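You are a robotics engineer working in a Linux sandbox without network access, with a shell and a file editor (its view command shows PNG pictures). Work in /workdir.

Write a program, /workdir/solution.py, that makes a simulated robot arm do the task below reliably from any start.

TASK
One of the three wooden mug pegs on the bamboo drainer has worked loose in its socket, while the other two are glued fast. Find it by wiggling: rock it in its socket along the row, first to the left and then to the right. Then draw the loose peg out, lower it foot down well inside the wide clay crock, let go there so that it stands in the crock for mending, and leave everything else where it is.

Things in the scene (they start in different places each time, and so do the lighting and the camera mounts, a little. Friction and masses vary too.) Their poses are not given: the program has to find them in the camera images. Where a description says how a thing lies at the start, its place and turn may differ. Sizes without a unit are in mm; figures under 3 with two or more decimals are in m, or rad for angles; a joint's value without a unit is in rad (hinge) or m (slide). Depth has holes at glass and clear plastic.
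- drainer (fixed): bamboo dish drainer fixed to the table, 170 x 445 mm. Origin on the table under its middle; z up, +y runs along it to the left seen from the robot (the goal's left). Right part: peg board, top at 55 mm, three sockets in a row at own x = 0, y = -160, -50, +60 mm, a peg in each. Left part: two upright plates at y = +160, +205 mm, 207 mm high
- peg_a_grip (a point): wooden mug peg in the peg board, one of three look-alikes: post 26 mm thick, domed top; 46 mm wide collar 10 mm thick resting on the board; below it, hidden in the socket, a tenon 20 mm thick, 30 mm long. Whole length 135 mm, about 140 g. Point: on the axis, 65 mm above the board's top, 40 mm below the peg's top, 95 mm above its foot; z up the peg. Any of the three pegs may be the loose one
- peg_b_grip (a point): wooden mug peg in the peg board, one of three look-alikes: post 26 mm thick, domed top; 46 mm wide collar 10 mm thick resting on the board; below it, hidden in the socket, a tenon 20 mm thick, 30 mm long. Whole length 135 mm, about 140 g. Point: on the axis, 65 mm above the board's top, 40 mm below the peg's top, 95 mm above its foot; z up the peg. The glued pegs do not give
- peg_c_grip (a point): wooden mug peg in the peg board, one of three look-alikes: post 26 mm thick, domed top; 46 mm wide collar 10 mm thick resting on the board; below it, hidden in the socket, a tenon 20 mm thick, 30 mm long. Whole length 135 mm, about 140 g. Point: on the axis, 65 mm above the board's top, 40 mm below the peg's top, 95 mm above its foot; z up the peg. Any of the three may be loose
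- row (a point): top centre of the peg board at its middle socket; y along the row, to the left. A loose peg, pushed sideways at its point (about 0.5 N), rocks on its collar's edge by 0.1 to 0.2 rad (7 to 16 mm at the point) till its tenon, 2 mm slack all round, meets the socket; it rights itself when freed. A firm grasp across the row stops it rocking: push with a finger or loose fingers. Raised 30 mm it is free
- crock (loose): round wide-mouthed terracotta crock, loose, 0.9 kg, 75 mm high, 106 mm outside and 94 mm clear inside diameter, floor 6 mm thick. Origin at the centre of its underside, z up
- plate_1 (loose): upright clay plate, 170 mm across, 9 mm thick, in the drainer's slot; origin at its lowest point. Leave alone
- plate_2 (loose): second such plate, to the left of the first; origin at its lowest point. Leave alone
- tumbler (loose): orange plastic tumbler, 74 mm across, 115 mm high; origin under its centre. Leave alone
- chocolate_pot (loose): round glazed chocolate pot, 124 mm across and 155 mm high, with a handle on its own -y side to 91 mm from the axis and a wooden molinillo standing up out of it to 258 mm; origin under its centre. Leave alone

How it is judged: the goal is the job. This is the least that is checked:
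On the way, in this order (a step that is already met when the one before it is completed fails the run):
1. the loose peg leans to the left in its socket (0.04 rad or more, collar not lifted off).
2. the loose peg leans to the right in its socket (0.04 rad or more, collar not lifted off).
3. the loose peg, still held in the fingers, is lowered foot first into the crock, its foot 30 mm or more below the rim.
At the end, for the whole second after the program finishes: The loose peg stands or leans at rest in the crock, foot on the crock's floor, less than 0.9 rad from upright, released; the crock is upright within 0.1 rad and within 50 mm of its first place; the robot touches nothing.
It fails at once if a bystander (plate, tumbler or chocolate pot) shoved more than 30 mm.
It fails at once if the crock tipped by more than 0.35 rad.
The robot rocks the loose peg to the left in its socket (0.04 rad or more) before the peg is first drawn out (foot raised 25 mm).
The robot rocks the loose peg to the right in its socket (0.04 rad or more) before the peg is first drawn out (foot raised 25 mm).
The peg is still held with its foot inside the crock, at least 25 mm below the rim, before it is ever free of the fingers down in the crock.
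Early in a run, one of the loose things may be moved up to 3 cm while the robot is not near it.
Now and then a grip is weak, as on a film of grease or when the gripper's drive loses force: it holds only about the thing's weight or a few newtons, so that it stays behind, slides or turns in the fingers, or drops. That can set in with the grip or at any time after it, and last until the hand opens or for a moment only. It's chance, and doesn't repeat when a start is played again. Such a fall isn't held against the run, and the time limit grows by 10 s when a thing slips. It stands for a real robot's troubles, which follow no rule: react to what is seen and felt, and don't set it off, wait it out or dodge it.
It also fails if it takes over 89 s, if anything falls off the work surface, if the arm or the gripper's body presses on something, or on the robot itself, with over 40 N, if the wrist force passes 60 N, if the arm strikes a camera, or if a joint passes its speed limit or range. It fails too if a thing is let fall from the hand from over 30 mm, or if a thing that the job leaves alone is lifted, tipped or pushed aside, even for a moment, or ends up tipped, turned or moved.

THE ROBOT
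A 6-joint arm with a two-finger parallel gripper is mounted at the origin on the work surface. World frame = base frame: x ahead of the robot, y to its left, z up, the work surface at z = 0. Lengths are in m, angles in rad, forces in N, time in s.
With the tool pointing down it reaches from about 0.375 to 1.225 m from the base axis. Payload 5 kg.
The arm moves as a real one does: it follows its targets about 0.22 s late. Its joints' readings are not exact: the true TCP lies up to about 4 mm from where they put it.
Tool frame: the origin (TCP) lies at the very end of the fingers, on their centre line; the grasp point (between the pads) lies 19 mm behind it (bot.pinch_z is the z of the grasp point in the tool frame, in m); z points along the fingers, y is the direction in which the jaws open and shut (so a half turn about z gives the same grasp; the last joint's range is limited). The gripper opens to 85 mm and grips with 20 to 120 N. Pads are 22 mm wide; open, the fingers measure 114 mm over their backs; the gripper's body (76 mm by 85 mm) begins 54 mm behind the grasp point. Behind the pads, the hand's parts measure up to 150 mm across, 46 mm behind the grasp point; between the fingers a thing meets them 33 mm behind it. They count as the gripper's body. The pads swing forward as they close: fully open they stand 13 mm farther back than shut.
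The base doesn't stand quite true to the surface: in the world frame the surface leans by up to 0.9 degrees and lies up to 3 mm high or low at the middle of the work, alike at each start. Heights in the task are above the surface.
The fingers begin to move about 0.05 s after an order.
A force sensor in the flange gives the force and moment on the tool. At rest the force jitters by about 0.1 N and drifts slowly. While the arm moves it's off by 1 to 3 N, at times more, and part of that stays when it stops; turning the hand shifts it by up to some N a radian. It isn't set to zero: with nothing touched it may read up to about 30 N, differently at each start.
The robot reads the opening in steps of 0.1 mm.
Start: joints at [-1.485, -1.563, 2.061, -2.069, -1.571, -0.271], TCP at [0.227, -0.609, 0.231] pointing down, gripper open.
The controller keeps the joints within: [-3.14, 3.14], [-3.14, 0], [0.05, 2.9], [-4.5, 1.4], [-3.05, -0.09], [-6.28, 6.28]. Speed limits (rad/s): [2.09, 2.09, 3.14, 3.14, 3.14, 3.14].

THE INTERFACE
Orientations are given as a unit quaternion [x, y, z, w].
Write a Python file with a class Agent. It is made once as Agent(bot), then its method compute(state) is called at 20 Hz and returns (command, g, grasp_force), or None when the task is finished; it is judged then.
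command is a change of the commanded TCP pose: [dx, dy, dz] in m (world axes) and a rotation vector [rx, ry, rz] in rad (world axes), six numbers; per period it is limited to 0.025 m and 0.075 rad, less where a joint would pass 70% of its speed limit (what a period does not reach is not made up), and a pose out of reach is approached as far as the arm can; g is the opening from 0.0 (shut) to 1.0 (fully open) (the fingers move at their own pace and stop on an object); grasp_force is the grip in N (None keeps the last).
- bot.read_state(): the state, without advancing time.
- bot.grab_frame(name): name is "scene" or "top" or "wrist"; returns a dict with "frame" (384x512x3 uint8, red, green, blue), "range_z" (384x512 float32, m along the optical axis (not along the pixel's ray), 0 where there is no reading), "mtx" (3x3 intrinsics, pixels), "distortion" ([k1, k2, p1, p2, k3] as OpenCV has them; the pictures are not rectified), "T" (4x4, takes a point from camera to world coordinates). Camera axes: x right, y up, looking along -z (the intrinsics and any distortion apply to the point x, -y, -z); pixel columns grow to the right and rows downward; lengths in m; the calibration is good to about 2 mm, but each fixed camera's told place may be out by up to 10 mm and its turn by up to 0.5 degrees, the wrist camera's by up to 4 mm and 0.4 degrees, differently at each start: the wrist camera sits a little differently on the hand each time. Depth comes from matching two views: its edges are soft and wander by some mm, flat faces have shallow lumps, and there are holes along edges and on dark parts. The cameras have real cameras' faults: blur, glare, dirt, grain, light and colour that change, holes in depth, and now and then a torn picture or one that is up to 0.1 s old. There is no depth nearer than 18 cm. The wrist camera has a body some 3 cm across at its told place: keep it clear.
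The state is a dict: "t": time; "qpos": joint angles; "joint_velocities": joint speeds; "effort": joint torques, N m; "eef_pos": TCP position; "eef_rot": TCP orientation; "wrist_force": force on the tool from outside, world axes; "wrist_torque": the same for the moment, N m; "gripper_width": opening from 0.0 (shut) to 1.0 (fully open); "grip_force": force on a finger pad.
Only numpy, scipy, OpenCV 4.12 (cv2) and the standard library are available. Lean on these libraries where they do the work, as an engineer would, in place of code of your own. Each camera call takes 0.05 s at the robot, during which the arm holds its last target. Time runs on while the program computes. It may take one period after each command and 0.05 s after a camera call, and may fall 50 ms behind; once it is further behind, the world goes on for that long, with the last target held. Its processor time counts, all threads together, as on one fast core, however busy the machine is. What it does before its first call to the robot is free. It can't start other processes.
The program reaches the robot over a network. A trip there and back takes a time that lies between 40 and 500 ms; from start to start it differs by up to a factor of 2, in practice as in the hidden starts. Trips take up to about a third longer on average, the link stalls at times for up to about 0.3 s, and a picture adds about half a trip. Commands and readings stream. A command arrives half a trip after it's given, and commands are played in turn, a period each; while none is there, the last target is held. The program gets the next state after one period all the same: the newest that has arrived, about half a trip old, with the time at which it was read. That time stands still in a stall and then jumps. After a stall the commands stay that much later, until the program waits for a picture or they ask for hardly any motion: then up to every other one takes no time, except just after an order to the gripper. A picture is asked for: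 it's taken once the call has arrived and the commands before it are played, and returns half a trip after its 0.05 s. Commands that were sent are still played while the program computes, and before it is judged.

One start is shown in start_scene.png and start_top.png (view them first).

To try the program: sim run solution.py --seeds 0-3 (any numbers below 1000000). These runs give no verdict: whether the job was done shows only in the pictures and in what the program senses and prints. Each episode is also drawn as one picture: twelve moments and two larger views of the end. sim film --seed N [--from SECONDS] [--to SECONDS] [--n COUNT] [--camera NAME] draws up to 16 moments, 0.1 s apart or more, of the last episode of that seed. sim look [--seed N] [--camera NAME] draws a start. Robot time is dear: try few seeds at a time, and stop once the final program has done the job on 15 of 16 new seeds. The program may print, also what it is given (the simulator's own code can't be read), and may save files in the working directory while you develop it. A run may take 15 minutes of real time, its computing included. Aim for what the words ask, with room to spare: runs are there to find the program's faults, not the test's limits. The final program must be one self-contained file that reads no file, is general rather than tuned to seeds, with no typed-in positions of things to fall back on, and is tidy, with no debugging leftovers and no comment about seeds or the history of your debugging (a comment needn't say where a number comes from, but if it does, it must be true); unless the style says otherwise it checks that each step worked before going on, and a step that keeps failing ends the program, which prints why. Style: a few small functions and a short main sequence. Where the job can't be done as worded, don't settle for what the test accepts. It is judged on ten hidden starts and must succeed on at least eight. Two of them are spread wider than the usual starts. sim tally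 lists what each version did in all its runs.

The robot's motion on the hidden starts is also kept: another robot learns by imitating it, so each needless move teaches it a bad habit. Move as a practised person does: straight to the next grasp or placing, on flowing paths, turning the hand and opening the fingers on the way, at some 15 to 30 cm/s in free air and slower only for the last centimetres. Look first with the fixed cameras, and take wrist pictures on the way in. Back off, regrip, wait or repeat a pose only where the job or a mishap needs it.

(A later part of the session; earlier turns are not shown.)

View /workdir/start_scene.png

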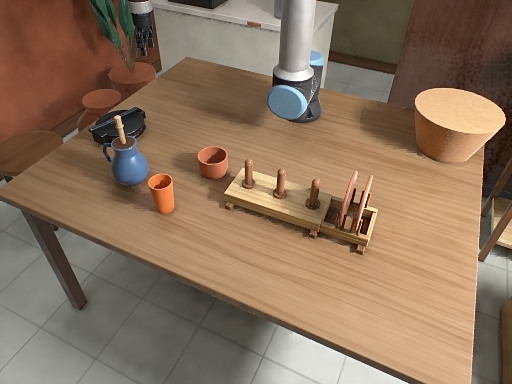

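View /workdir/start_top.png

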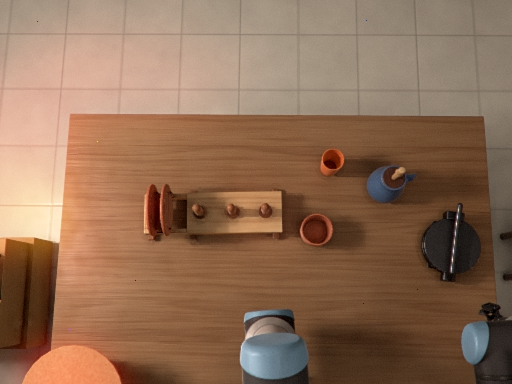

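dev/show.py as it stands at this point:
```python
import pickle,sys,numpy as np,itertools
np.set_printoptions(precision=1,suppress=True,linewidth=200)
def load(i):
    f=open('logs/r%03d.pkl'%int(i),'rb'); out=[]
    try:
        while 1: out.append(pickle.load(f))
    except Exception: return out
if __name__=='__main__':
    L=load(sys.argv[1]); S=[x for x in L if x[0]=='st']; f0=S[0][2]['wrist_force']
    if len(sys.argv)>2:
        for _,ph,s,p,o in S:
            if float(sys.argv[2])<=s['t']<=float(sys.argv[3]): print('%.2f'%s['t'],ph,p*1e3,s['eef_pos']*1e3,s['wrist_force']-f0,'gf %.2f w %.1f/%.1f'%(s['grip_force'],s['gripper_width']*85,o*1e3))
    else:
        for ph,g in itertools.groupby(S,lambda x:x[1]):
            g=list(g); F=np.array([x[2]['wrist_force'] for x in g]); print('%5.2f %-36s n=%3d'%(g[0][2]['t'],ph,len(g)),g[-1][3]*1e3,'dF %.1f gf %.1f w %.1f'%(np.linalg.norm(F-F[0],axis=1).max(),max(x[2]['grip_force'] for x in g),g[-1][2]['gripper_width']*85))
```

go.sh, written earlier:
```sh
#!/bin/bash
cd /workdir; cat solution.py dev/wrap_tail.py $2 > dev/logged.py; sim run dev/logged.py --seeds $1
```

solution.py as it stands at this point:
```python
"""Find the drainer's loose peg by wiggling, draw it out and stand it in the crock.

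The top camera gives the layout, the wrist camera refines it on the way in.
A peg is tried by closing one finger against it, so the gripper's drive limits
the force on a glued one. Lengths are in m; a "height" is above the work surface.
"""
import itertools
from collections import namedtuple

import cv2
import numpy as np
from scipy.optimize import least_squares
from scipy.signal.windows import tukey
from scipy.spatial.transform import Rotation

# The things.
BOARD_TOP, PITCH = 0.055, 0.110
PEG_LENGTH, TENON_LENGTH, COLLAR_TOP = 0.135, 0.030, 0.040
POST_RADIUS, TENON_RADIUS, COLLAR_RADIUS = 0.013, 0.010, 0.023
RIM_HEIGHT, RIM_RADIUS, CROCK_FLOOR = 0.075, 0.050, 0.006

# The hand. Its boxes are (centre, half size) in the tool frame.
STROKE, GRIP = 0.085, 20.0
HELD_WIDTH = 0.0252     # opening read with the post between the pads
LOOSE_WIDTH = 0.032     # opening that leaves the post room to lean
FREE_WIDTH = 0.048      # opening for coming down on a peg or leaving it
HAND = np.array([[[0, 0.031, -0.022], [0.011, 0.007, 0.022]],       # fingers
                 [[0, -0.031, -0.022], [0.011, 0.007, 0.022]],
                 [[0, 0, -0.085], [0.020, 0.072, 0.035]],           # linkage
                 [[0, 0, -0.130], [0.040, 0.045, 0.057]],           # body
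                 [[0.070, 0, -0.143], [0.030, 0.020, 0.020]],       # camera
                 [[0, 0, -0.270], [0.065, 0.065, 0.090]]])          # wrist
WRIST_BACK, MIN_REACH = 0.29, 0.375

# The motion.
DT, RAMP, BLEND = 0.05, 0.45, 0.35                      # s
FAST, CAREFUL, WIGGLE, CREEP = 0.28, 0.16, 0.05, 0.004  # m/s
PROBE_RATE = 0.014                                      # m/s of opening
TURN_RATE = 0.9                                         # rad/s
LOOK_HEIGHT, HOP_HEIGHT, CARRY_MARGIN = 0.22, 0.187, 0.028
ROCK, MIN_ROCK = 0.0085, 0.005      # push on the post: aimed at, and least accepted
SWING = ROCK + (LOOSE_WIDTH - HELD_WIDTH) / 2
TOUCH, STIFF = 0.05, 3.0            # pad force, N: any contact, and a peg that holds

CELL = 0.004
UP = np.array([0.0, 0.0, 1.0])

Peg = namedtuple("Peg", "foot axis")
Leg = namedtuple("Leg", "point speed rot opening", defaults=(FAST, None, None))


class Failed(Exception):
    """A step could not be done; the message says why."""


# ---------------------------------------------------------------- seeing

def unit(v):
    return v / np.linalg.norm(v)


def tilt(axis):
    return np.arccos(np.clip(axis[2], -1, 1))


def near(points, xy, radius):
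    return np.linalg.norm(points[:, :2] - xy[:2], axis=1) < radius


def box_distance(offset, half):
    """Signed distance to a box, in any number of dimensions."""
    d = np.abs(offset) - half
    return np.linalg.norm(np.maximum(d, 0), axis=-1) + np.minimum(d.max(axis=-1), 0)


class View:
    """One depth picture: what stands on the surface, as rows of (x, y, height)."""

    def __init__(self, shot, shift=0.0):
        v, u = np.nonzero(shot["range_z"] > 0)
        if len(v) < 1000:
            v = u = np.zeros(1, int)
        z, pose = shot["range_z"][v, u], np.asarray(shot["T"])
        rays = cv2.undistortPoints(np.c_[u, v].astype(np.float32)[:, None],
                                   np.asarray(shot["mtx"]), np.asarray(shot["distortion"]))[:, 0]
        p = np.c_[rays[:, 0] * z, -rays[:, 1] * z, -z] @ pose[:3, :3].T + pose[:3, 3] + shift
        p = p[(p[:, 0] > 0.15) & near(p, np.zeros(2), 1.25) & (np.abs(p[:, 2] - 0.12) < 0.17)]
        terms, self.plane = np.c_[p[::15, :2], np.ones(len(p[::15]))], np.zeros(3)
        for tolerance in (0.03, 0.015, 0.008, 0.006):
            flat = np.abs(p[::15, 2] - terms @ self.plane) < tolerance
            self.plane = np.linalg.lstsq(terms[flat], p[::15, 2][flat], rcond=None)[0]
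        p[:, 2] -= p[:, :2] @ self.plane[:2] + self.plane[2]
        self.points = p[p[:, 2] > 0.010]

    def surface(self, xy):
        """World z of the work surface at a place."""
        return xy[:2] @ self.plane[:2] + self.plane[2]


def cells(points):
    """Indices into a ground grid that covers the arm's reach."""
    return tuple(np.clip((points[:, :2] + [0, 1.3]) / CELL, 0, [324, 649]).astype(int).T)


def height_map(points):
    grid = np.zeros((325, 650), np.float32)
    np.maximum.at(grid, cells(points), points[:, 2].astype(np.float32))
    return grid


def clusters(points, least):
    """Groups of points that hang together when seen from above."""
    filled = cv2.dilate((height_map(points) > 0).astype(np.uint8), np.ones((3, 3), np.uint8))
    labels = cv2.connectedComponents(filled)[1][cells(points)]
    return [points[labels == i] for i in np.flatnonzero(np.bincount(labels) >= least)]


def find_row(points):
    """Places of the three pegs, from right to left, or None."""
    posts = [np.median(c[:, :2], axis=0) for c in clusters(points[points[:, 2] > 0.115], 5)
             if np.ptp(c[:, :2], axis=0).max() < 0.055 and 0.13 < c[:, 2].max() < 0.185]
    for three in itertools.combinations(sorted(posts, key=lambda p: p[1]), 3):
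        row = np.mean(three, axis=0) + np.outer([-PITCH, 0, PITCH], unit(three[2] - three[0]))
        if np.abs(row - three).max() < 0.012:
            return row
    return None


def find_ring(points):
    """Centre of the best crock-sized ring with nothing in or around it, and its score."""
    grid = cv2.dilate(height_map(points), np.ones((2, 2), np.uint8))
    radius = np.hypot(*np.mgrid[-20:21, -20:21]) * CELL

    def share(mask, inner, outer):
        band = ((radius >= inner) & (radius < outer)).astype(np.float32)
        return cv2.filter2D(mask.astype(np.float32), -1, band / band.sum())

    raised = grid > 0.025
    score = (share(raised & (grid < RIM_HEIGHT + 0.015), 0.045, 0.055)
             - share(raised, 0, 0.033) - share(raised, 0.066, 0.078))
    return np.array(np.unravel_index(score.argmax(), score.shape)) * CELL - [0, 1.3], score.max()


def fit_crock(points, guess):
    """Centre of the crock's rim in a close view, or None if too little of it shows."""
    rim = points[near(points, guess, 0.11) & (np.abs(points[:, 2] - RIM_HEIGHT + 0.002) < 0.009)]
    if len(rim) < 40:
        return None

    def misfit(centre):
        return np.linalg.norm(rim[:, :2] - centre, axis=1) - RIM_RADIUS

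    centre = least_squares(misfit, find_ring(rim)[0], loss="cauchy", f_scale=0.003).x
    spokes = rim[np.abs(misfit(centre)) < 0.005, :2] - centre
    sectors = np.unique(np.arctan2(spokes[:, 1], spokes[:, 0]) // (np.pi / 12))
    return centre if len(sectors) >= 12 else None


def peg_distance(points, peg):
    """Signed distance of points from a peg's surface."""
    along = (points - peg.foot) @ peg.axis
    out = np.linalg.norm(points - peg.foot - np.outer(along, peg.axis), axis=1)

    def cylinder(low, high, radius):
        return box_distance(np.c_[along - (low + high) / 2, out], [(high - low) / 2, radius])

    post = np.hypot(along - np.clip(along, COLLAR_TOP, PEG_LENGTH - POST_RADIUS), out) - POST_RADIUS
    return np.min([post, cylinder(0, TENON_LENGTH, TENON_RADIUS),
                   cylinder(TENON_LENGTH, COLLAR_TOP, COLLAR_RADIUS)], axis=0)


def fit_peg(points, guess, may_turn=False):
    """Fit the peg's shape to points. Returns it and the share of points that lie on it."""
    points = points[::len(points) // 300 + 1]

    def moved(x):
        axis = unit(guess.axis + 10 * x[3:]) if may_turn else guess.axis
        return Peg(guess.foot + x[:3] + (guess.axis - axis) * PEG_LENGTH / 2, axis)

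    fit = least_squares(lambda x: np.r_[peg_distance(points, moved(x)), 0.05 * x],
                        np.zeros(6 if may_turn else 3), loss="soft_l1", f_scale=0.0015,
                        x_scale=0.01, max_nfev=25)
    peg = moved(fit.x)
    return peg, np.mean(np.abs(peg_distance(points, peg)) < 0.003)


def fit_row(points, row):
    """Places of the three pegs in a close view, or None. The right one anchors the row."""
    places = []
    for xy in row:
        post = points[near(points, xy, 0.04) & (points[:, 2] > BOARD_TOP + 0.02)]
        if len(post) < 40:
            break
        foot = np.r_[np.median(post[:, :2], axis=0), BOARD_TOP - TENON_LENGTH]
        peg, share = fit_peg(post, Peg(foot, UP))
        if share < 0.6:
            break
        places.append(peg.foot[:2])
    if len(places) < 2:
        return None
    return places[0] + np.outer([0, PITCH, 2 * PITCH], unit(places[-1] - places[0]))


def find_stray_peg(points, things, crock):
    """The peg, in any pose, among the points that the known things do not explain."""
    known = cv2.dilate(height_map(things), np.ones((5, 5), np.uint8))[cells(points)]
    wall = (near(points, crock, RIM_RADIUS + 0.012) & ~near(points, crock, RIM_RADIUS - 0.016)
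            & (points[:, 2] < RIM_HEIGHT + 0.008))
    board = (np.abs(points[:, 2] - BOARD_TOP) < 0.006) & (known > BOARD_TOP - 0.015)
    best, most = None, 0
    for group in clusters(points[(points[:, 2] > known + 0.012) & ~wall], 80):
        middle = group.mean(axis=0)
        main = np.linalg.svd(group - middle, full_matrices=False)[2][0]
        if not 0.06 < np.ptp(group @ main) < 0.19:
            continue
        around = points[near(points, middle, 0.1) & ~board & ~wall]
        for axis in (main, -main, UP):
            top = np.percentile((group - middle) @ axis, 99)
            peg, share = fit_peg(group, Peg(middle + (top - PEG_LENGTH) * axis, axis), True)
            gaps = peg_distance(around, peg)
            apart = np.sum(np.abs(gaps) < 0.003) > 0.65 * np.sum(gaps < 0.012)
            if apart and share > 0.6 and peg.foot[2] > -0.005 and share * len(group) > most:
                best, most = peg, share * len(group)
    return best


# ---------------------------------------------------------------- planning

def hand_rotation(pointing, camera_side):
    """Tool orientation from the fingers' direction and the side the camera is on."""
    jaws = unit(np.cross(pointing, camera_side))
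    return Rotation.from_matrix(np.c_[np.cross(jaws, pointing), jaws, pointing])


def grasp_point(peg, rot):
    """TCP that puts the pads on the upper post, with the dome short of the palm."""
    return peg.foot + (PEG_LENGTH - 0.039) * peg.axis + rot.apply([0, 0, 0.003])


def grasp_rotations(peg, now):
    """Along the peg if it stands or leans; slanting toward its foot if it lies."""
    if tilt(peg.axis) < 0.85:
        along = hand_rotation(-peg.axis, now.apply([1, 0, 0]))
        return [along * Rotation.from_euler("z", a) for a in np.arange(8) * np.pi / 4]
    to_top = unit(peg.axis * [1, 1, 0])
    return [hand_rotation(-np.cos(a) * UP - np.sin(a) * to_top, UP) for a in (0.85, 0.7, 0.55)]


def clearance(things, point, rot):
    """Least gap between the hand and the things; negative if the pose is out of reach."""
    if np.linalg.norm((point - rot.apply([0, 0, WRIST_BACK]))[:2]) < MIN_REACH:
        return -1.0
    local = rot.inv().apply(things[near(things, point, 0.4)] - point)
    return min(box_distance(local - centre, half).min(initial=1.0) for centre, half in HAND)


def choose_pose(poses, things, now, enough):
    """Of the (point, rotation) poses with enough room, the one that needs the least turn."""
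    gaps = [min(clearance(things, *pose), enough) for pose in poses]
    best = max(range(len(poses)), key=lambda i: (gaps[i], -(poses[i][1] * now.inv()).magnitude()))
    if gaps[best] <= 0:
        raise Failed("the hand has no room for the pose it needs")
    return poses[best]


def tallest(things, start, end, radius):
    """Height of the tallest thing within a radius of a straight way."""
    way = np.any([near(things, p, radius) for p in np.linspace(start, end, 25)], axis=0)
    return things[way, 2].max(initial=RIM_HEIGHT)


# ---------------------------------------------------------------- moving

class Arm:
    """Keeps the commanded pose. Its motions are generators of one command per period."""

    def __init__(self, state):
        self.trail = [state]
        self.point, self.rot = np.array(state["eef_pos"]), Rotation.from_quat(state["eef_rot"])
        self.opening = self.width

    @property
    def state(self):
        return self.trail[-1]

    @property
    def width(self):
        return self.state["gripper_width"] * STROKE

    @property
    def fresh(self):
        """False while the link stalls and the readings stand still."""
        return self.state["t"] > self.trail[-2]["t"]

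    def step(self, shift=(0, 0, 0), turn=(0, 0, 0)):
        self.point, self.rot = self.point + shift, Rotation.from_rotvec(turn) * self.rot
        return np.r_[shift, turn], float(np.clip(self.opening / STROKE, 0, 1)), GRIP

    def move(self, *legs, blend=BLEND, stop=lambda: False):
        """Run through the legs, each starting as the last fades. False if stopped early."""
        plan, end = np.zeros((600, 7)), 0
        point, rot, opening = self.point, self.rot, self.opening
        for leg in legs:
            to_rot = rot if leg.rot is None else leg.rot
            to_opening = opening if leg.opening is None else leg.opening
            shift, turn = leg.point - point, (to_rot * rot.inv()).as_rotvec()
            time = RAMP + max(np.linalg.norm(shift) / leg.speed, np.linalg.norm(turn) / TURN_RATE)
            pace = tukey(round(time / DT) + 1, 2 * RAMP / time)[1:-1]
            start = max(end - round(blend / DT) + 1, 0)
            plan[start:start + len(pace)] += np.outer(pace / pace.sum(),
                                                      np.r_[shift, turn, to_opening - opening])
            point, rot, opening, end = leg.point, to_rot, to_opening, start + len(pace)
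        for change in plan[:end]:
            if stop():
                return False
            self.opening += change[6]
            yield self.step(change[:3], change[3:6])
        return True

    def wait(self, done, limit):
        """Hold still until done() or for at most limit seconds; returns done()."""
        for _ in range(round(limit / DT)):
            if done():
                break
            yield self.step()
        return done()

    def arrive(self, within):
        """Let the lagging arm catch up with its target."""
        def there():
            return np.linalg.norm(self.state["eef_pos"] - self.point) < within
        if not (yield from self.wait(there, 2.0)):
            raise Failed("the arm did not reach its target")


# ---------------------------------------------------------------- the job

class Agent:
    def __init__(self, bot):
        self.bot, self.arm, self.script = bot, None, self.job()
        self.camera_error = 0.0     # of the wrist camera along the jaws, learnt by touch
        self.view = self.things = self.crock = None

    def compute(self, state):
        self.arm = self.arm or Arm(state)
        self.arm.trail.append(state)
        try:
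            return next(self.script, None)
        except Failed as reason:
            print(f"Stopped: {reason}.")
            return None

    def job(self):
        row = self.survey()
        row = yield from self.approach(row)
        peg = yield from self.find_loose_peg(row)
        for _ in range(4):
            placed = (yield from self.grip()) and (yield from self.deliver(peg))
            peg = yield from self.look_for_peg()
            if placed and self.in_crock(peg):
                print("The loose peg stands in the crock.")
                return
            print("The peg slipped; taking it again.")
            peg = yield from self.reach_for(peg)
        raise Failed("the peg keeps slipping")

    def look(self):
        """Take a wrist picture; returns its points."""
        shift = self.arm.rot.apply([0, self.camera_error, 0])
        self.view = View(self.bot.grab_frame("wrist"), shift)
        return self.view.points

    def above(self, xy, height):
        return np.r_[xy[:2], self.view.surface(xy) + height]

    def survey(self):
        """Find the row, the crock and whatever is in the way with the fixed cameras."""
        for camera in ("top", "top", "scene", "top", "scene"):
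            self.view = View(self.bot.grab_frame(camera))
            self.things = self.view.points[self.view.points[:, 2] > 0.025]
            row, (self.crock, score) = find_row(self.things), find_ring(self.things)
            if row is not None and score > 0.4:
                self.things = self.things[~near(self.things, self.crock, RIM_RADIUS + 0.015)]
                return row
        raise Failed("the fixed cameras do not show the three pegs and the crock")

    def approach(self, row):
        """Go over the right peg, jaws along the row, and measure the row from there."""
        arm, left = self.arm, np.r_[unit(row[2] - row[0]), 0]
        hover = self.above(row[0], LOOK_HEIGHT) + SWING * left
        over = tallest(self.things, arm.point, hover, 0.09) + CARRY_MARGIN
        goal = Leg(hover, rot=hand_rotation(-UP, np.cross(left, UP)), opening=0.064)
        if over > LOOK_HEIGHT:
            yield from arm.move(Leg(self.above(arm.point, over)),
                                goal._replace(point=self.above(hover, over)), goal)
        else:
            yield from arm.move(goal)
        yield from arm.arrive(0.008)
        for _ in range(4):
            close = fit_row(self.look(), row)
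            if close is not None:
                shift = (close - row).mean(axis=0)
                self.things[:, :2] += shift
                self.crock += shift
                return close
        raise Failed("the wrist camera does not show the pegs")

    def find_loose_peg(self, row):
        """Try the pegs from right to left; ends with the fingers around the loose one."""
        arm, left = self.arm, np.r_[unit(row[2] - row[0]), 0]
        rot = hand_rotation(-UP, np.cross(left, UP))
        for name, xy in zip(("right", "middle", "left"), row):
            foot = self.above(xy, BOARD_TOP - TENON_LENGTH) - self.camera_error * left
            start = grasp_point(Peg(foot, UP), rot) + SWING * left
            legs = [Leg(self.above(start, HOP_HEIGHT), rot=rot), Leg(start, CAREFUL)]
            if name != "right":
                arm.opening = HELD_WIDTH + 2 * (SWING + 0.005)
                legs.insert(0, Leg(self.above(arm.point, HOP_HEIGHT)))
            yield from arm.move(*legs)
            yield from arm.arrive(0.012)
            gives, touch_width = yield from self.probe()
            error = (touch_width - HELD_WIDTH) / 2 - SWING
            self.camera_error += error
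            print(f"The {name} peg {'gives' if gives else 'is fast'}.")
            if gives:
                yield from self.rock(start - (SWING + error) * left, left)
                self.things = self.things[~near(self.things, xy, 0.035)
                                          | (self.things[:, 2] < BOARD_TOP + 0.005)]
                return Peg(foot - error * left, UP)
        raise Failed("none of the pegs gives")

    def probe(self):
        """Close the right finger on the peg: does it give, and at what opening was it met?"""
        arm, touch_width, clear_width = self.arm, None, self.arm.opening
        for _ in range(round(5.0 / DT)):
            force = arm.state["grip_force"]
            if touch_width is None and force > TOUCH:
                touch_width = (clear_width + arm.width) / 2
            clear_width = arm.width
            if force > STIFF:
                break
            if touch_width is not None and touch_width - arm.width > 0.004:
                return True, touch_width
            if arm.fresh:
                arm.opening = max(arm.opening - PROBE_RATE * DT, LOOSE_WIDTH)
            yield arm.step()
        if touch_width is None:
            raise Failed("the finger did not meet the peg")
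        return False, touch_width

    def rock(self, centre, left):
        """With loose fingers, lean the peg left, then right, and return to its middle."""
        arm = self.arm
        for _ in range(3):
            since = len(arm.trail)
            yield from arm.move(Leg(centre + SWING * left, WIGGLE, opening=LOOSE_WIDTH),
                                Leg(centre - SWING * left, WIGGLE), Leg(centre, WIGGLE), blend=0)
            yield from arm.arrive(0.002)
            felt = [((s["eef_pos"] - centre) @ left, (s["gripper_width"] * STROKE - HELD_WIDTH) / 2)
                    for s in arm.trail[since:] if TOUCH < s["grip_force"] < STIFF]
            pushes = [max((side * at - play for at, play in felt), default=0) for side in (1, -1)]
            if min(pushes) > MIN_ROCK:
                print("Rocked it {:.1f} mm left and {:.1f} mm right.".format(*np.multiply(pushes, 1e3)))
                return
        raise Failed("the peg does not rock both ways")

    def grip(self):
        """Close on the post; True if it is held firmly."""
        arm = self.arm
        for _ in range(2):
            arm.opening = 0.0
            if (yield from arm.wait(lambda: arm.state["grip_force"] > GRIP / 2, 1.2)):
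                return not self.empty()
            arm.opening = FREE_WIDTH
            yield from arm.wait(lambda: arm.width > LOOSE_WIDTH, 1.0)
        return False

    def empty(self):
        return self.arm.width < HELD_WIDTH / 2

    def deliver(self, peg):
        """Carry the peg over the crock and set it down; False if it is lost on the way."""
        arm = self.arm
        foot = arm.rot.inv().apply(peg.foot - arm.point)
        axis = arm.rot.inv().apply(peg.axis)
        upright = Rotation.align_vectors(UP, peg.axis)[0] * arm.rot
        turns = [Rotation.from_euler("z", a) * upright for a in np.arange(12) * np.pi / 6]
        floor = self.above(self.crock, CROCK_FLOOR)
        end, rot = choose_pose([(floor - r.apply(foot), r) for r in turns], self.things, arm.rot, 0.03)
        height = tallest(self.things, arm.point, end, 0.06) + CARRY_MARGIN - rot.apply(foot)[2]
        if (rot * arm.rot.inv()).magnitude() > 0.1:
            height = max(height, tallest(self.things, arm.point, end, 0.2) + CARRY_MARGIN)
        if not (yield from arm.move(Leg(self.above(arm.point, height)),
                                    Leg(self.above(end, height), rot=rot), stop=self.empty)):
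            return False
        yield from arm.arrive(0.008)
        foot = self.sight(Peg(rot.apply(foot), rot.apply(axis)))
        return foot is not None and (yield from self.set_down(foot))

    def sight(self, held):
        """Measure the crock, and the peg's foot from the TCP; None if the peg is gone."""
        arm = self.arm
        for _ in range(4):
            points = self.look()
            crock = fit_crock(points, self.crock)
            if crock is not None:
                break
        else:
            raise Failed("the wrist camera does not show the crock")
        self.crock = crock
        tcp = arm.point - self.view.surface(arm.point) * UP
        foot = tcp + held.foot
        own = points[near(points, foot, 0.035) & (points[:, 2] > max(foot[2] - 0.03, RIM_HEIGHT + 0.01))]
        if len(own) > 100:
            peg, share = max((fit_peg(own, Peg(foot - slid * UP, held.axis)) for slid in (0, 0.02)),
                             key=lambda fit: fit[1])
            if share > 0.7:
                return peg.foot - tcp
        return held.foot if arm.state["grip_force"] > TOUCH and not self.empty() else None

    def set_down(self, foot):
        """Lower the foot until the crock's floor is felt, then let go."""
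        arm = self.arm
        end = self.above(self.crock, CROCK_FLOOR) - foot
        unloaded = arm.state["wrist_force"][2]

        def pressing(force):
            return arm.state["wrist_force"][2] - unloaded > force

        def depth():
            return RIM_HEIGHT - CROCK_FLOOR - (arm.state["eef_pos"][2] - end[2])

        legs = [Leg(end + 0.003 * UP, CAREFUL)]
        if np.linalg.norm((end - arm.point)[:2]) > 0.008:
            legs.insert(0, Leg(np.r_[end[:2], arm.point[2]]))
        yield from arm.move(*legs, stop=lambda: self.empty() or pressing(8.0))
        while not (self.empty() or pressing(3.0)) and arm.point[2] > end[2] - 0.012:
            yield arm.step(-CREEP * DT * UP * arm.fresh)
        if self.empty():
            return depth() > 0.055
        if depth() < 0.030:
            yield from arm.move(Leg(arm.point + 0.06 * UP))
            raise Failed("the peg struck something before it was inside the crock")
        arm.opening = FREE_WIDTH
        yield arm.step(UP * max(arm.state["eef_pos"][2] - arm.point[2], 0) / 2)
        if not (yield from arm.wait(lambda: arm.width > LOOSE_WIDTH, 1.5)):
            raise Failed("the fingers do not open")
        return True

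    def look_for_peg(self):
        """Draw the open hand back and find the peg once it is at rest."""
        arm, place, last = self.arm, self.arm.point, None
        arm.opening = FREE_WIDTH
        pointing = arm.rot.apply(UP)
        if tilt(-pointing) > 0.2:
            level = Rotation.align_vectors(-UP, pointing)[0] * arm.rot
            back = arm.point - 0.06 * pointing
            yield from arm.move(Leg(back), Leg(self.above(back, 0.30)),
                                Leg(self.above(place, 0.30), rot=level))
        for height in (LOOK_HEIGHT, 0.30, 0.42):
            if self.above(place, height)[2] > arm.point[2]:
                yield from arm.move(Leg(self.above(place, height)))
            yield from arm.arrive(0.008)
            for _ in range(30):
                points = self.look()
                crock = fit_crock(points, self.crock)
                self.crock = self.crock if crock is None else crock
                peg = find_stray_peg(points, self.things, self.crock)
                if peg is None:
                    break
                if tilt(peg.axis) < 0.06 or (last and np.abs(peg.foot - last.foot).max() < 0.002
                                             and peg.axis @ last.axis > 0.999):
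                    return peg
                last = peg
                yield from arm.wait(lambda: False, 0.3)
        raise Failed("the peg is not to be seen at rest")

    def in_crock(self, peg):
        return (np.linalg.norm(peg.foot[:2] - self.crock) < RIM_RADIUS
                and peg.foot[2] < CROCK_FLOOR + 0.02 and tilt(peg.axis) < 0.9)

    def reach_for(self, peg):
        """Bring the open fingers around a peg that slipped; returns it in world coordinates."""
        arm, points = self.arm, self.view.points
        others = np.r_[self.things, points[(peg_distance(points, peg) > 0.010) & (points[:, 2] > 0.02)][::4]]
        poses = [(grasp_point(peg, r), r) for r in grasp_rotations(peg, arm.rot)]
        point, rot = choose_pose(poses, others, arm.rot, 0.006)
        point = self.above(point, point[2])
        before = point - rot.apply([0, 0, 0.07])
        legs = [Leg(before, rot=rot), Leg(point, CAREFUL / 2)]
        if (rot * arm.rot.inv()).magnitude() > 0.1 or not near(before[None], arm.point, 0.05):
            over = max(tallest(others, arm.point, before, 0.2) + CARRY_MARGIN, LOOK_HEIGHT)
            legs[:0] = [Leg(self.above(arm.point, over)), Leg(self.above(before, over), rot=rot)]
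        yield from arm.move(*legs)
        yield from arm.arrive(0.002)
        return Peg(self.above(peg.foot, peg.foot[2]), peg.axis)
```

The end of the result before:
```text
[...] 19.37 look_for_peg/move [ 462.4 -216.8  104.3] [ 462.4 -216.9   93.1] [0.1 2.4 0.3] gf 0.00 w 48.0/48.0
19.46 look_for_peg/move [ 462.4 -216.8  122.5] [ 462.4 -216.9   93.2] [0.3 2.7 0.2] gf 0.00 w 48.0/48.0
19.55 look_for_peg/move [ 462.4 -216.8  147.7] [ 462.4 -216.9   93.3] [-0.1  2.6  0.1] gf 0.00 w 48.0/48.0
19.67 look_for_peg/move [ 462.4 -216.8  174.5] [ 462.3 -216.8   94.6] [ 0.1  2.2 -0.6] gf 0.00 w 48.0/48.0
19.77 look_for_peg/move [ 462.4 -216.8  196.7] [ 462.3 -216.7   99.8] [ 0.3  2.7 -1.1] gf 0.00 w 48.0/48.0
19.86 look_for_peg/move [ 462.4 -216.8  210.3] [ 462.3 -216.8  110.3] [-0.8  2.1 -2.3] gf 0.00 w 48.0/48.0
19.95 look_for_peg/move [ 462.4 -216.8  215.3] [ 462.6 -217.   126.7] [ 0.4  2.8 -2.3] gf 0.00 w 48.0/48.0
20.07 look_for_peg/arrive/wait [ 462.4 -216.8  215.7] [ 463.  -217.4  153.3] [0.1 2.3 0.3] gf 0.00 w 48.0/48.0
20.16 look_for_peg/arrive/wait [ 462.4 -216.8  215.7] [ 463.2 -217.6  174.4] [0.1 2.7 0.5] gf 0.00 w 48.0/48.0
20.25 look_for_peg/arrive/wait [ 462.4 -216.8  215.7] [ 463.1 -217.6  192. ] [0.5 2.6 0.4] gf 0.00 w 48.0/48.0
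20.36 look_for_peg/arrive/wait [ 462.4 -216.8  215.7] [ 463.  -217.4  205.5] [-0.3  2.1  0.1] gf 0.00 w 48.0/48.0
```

```bash
cd /workdir; python3 - <<'E'
s=open('solution.py').read()
s=s.replace("""            self.things = self.view.points[self.view.points[:, 2] > 0.025]
""","""            points = self.view.points
            robot = near(points, self.arm.point, 0.16) | near(points, np.zeros(2), 0.28)
            self.things = points[(points[:, 2] > 0.025) & ~robot]
""")
s=s.replace("tallest(self.things, arm.point, hover, 0.09)","tallest(self.things, arm.point, hover, 0.07)")
s=s.replace("PROBE_RATE = 0.014 ","PROBE_RATE = 0.012 ").replace("end + 0.003 * UP","end + 0.002 * UP")
s=s.replace("""> 0.65 * np.sum(gaps < 0.012)
            if apart and share > 0.6 and peg.foot[2] > -0.005 and share * len(group) > most:""","""> 0.72 * np.sum(gaps < 0.012)
            resting = -0.005 < peg.foot[2] and peg.axis[2] > -0.6
            if apart and resting and share > 0.6 and share * len(group) > most:""")
open('solution.py','w').write(s)
E
cat > dev/inj.py <<'E'

def hook(s,st,c,ph):
    if not hasattr(s,'k'): s.k=0; s.drop=None
    if ph.startswith('deliver') and c is not None:
        s.k+=1
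        if s.drop is None and WHEN(s,st,ph): s.drop=s.k; print('INJECT at',round(st['t'],2),st['eef_pos'].round(3))
        if s.drop is not None and s.k<s.drop+7: c=(c[0],0.37,c[2])
    return c
E
(cat dev/inj.py; echo "def WHEN(s,st,ph): return np.linalg.norm(s.arm.point[:2]-s.crock)<0.17") > dev/inj_a.py
dev/go.sh 3-5 dev/inj_a.py
```

```text
seed 3: ran (21.25 s, 0.24 s of it while the program computed)
  peaks (forces smoothed over 0.04 s; joint_speed as a share of its limit): {'wrist_N': 25.4, 'joint_speed': 0.27}
  printed:
    log 3
    The right peg is fast.
    The middle peg is fast.
    The left peg gives.
    Rocked it 8.3 mm left and 7.9 mm right.
    INJECT at 17.77 [0.566 0.042 0.284]
    The peg slipped; taking it again.
    Stopped: the hand has no room for the pose it needs.
    cam_err -1.1 mm
seed 4: ran (14.0 s, 0.19 s of it while the program computed)
  peaks (forces smoothed over 0.04 s; joint_speed as a share of its limit): {'wrist_N': 2.77, 'joint_speed': 0.32}
  printed:
    log 4
    The right peg gives.
    Rocked it 8.6 mm left and 7.9 mm right.
    INJECT at 10.21 [0.489 0.012 0.185]
    The peg slipped; taking it again.
    Stopped: the hand has no room for the pose it needs.
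    cam_err 0.7 mm
seed 5: ran (29.74 s, 0.17 s of it while the program computed)
  peaks (forces smoothed over 0.04 s; joint_speed as a share of its limit): {'wrist_N': 22.7, 'joint_speed': 0.32}
  printed:
    log 5
    The right peg is fast.
    The middle peg gives.
    Rocked it 8.3 mm left and 7.4 mm right.
    INJECT at 14.83 [ 0.544 -0.068  0.277]
    The peg slipped; taking it again.
    The loose peg stands in the crock.
    cam_err -1.2 mm
seed 3 drawn, picture: /workdir/pics/film_21_3.png
seed 4 drawn, picture: /workdir/pics/film_21_4.png
seed 5 drawn, picture: /workdir/pics/film_21_5.png
3 run
```

View /workdir/pics/film_21_3.png

View /workdir/pics/film_21_4.png

View /workdir/pics/film_21_5.png

```bash
cd /workdir; for i in 3 4 5; do python3 dev/show.py $i | tail -n +10; echo; done
```

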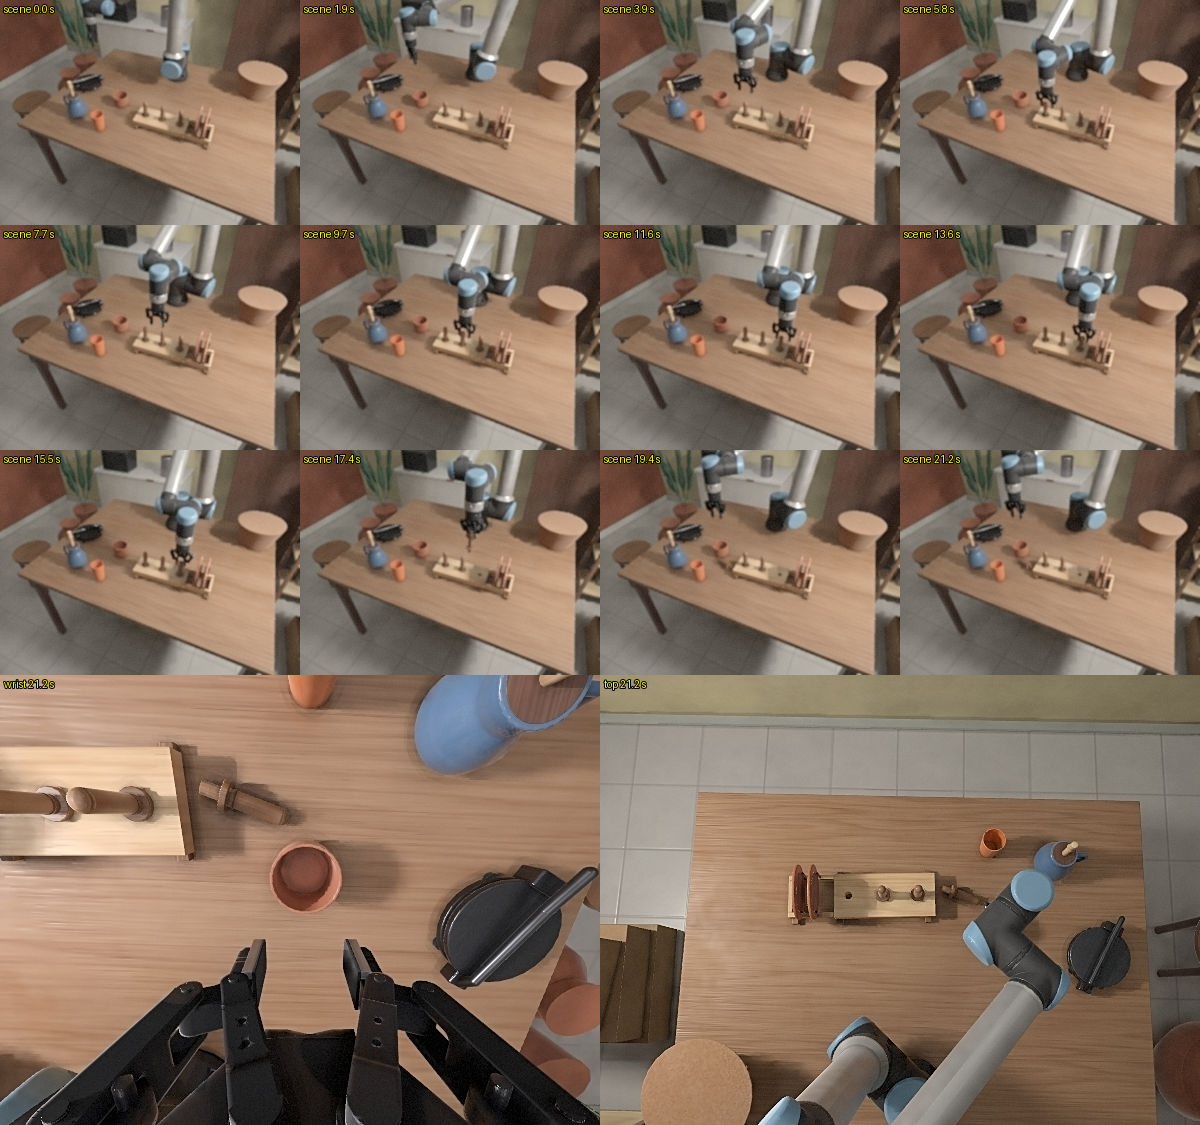

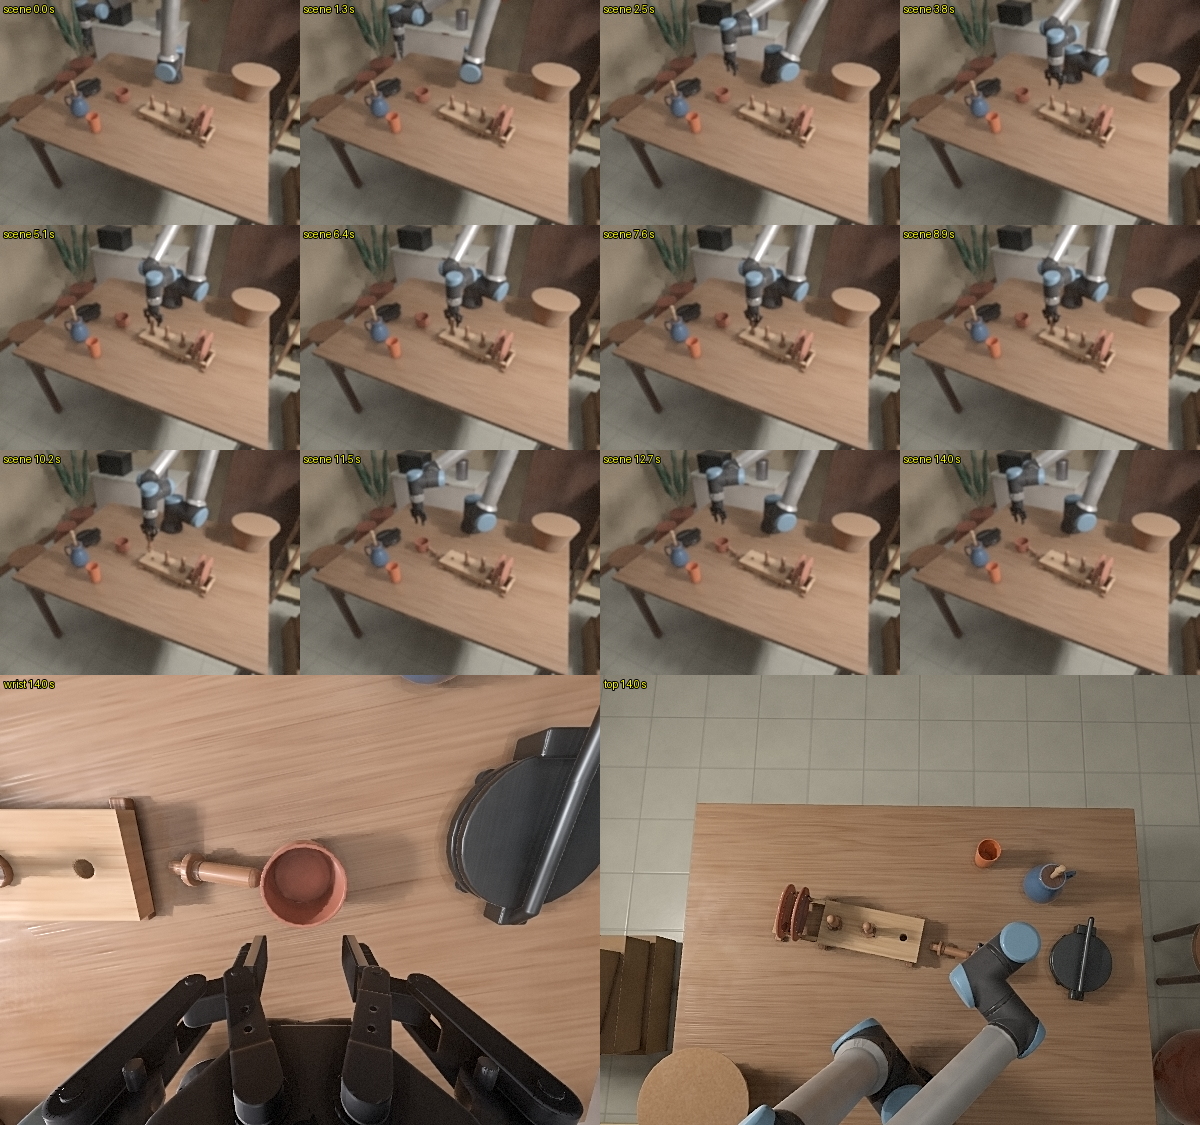

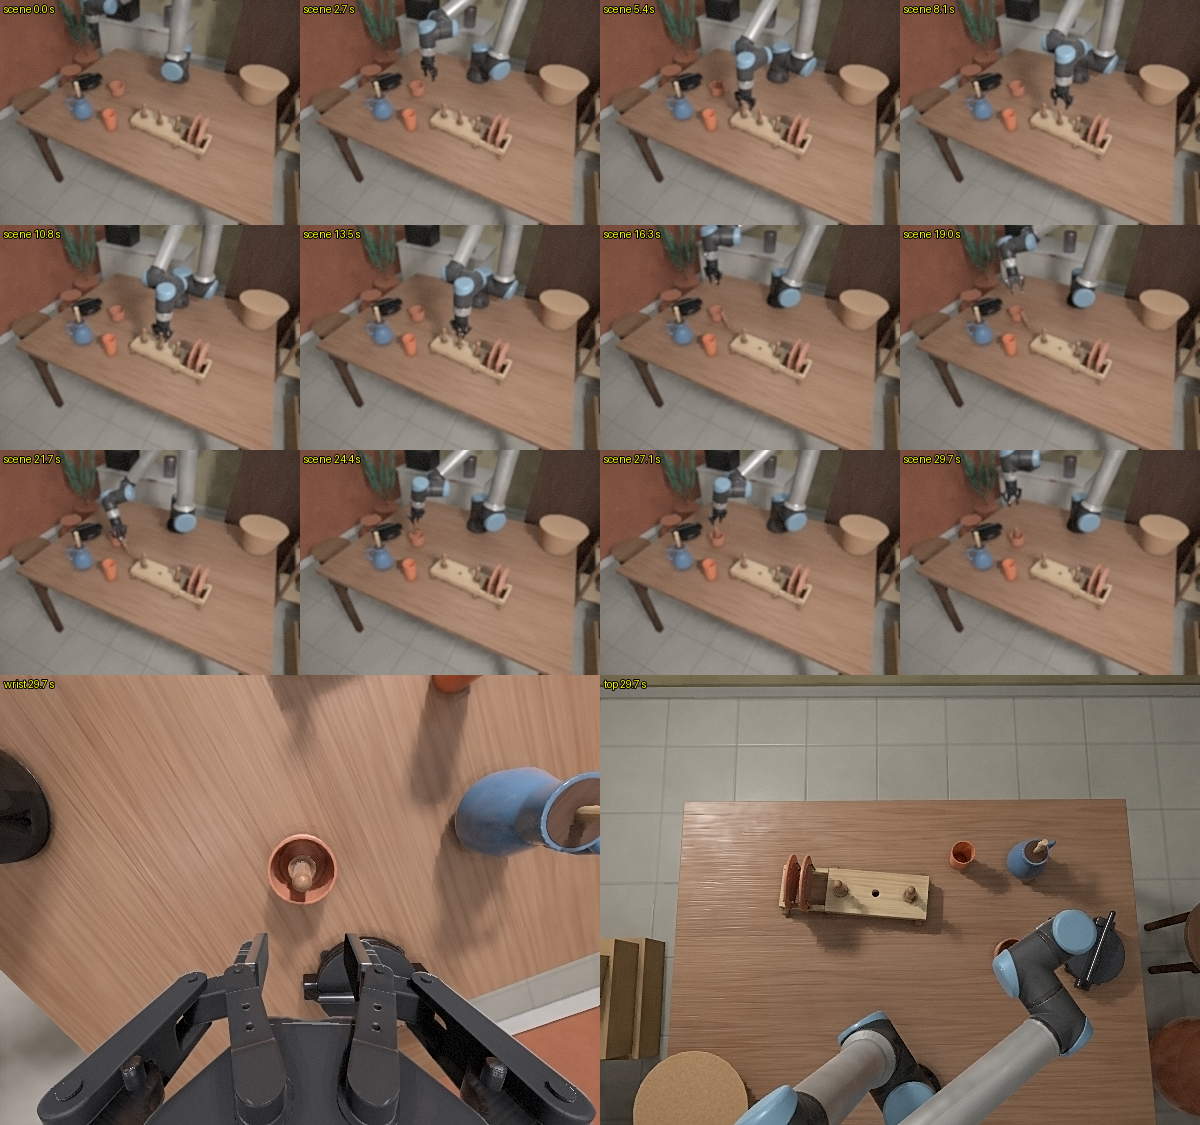

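```text
11.42 find_loose_peg/arrive/wait           n=  3 [596.1 228.9 120.7] dF 1.1 gf 0.0 w 59.0
11.57 find_loose_peg/probe                 n= 31 [596.1 228.9 120.7] dF 2.2 gf 0.5 w 43.5
13.12 find_loose_peg/rock/move             n= 42 [596.6 217.9 120.7] dF 2.2 gf 0.7 w 32.0
15.22 find_loose_peg/rock/arrive/wait      n=  7 [596.6 217.9 120.7] dF 1.0 gf 0.2 w 32.0
15.57 grip/wait                            n=  6 [596.6 217.9 120.7] dF 2.5 gf 0.4 w 26.1
15.87 deliver/move                         n= 52 [ 515.9 -235.4  280.7] dF 5.1 gf 20.8 w 20.7
18.48 look_for_peg/arrive/wait             n=  8 [ 515.9 -235.4  280.7] dF 2.0 gf 0.0 w 17.0
18.88 look_for_peg/wait                    n=  6 [ 515.9 -235.4  280.7] dF 0.4 gf 0.0 w 48.0
19.56                                      n=  1 [ 515.9 -235.4  280.7] dF 0.0 gf 0.0 w 48.0

10.91 look_for_peg/move                    n= 10 [ 422.3 -235.4  212.4] dF 1.7 gf 0.0 w 33.1
11.40 look_for_peg/arrive/wait             n=  4 [ 422.3 -235.4  212.4] dF 0.8 gf 0.0 w 48.0
11.60 look_for_peg/wait                    n=  6 [ 422.3 -235.4  212.4] dF 0.6 gf 0.0 w 48.0
12.26                                      n=  1 [ 422.3 -235.4  212.4] dF 0.0 gf 0.0 w 48.0

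12.38 find_loose_peg/rock/arrive/wait      n=  4 [623.8 102.4 116.5] dF 1.0 gf 0.2 w 32.0
12.59 grip/wait                            n=  6 [623.8 102.4 116.5] dF 1.1 gf 0.7 w 26.1
12.88 deliver/move                         n= 53 [ 425.7 -317.7  273.3] dF 5.5 gf 20.5 w 20.7
15.53 look_for_peg/arrive/wait             n=  9 [ 425.7 -317.7  273.3] dF 2.9 gf 0.0 w 19.4
15.98 look_for_peg/wait                    n=  6 [ 425.7 -317.7  273.3] dF 1.7 gf 0.0 w 48.0
16.68 reach_for/move                       n= 72 [ 458.  -248.4   58.8] dF 9.7 gf 0.0 w 48.0
20.65 reach_for/arrive/wait                n=  6 [ 458.  -248.4   58.8] dF 1.1 gf 0.0 w 48.0
20.93 grip/wait                            n=  8 [ 458.  -248.4   58.8] dF 2.4 gf 0.9 w 28.6
21.35 deliver/move                         n= 39 [ 424.1 -325.5  189.7] dF 6.6 gf 21.0 w 25.3
23.29 deliver/arrive/wait                  n=  3 [ 424.1 -325.5  189.7] dF 2.7 gf 21.0 w 25.3
23.46 deliver/set_down/move                n= 20 [ 420.1 -326.3   96.7] dF 1.7 gf 21.0 w 25.3
24.72 deliver/set_down                     n= 24 [ 420.1 -326.3   92.8] dF 6.0 gf 21.7 w 25.3
25.93 deliver/set_down/wait                n=  5 [ 420.1 -326.3   92.8] dF 9.5 gf 24.2 w 27.7
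26.18 look_for_peg/move                    n= 34 [ 420.1 -326.3  292.8] dF 2.4 gf 0.0 w 48.0
27.88 look_for_peg/arrive/wait             n=  3 [ 420.1 -326.3  292.8] dF 1.5 gf 0.0 w 48.0
28.04                                      n=  1 [ 420.1 -326.3  292.8] dF 0.0 gf 0.0 w 48.0
```

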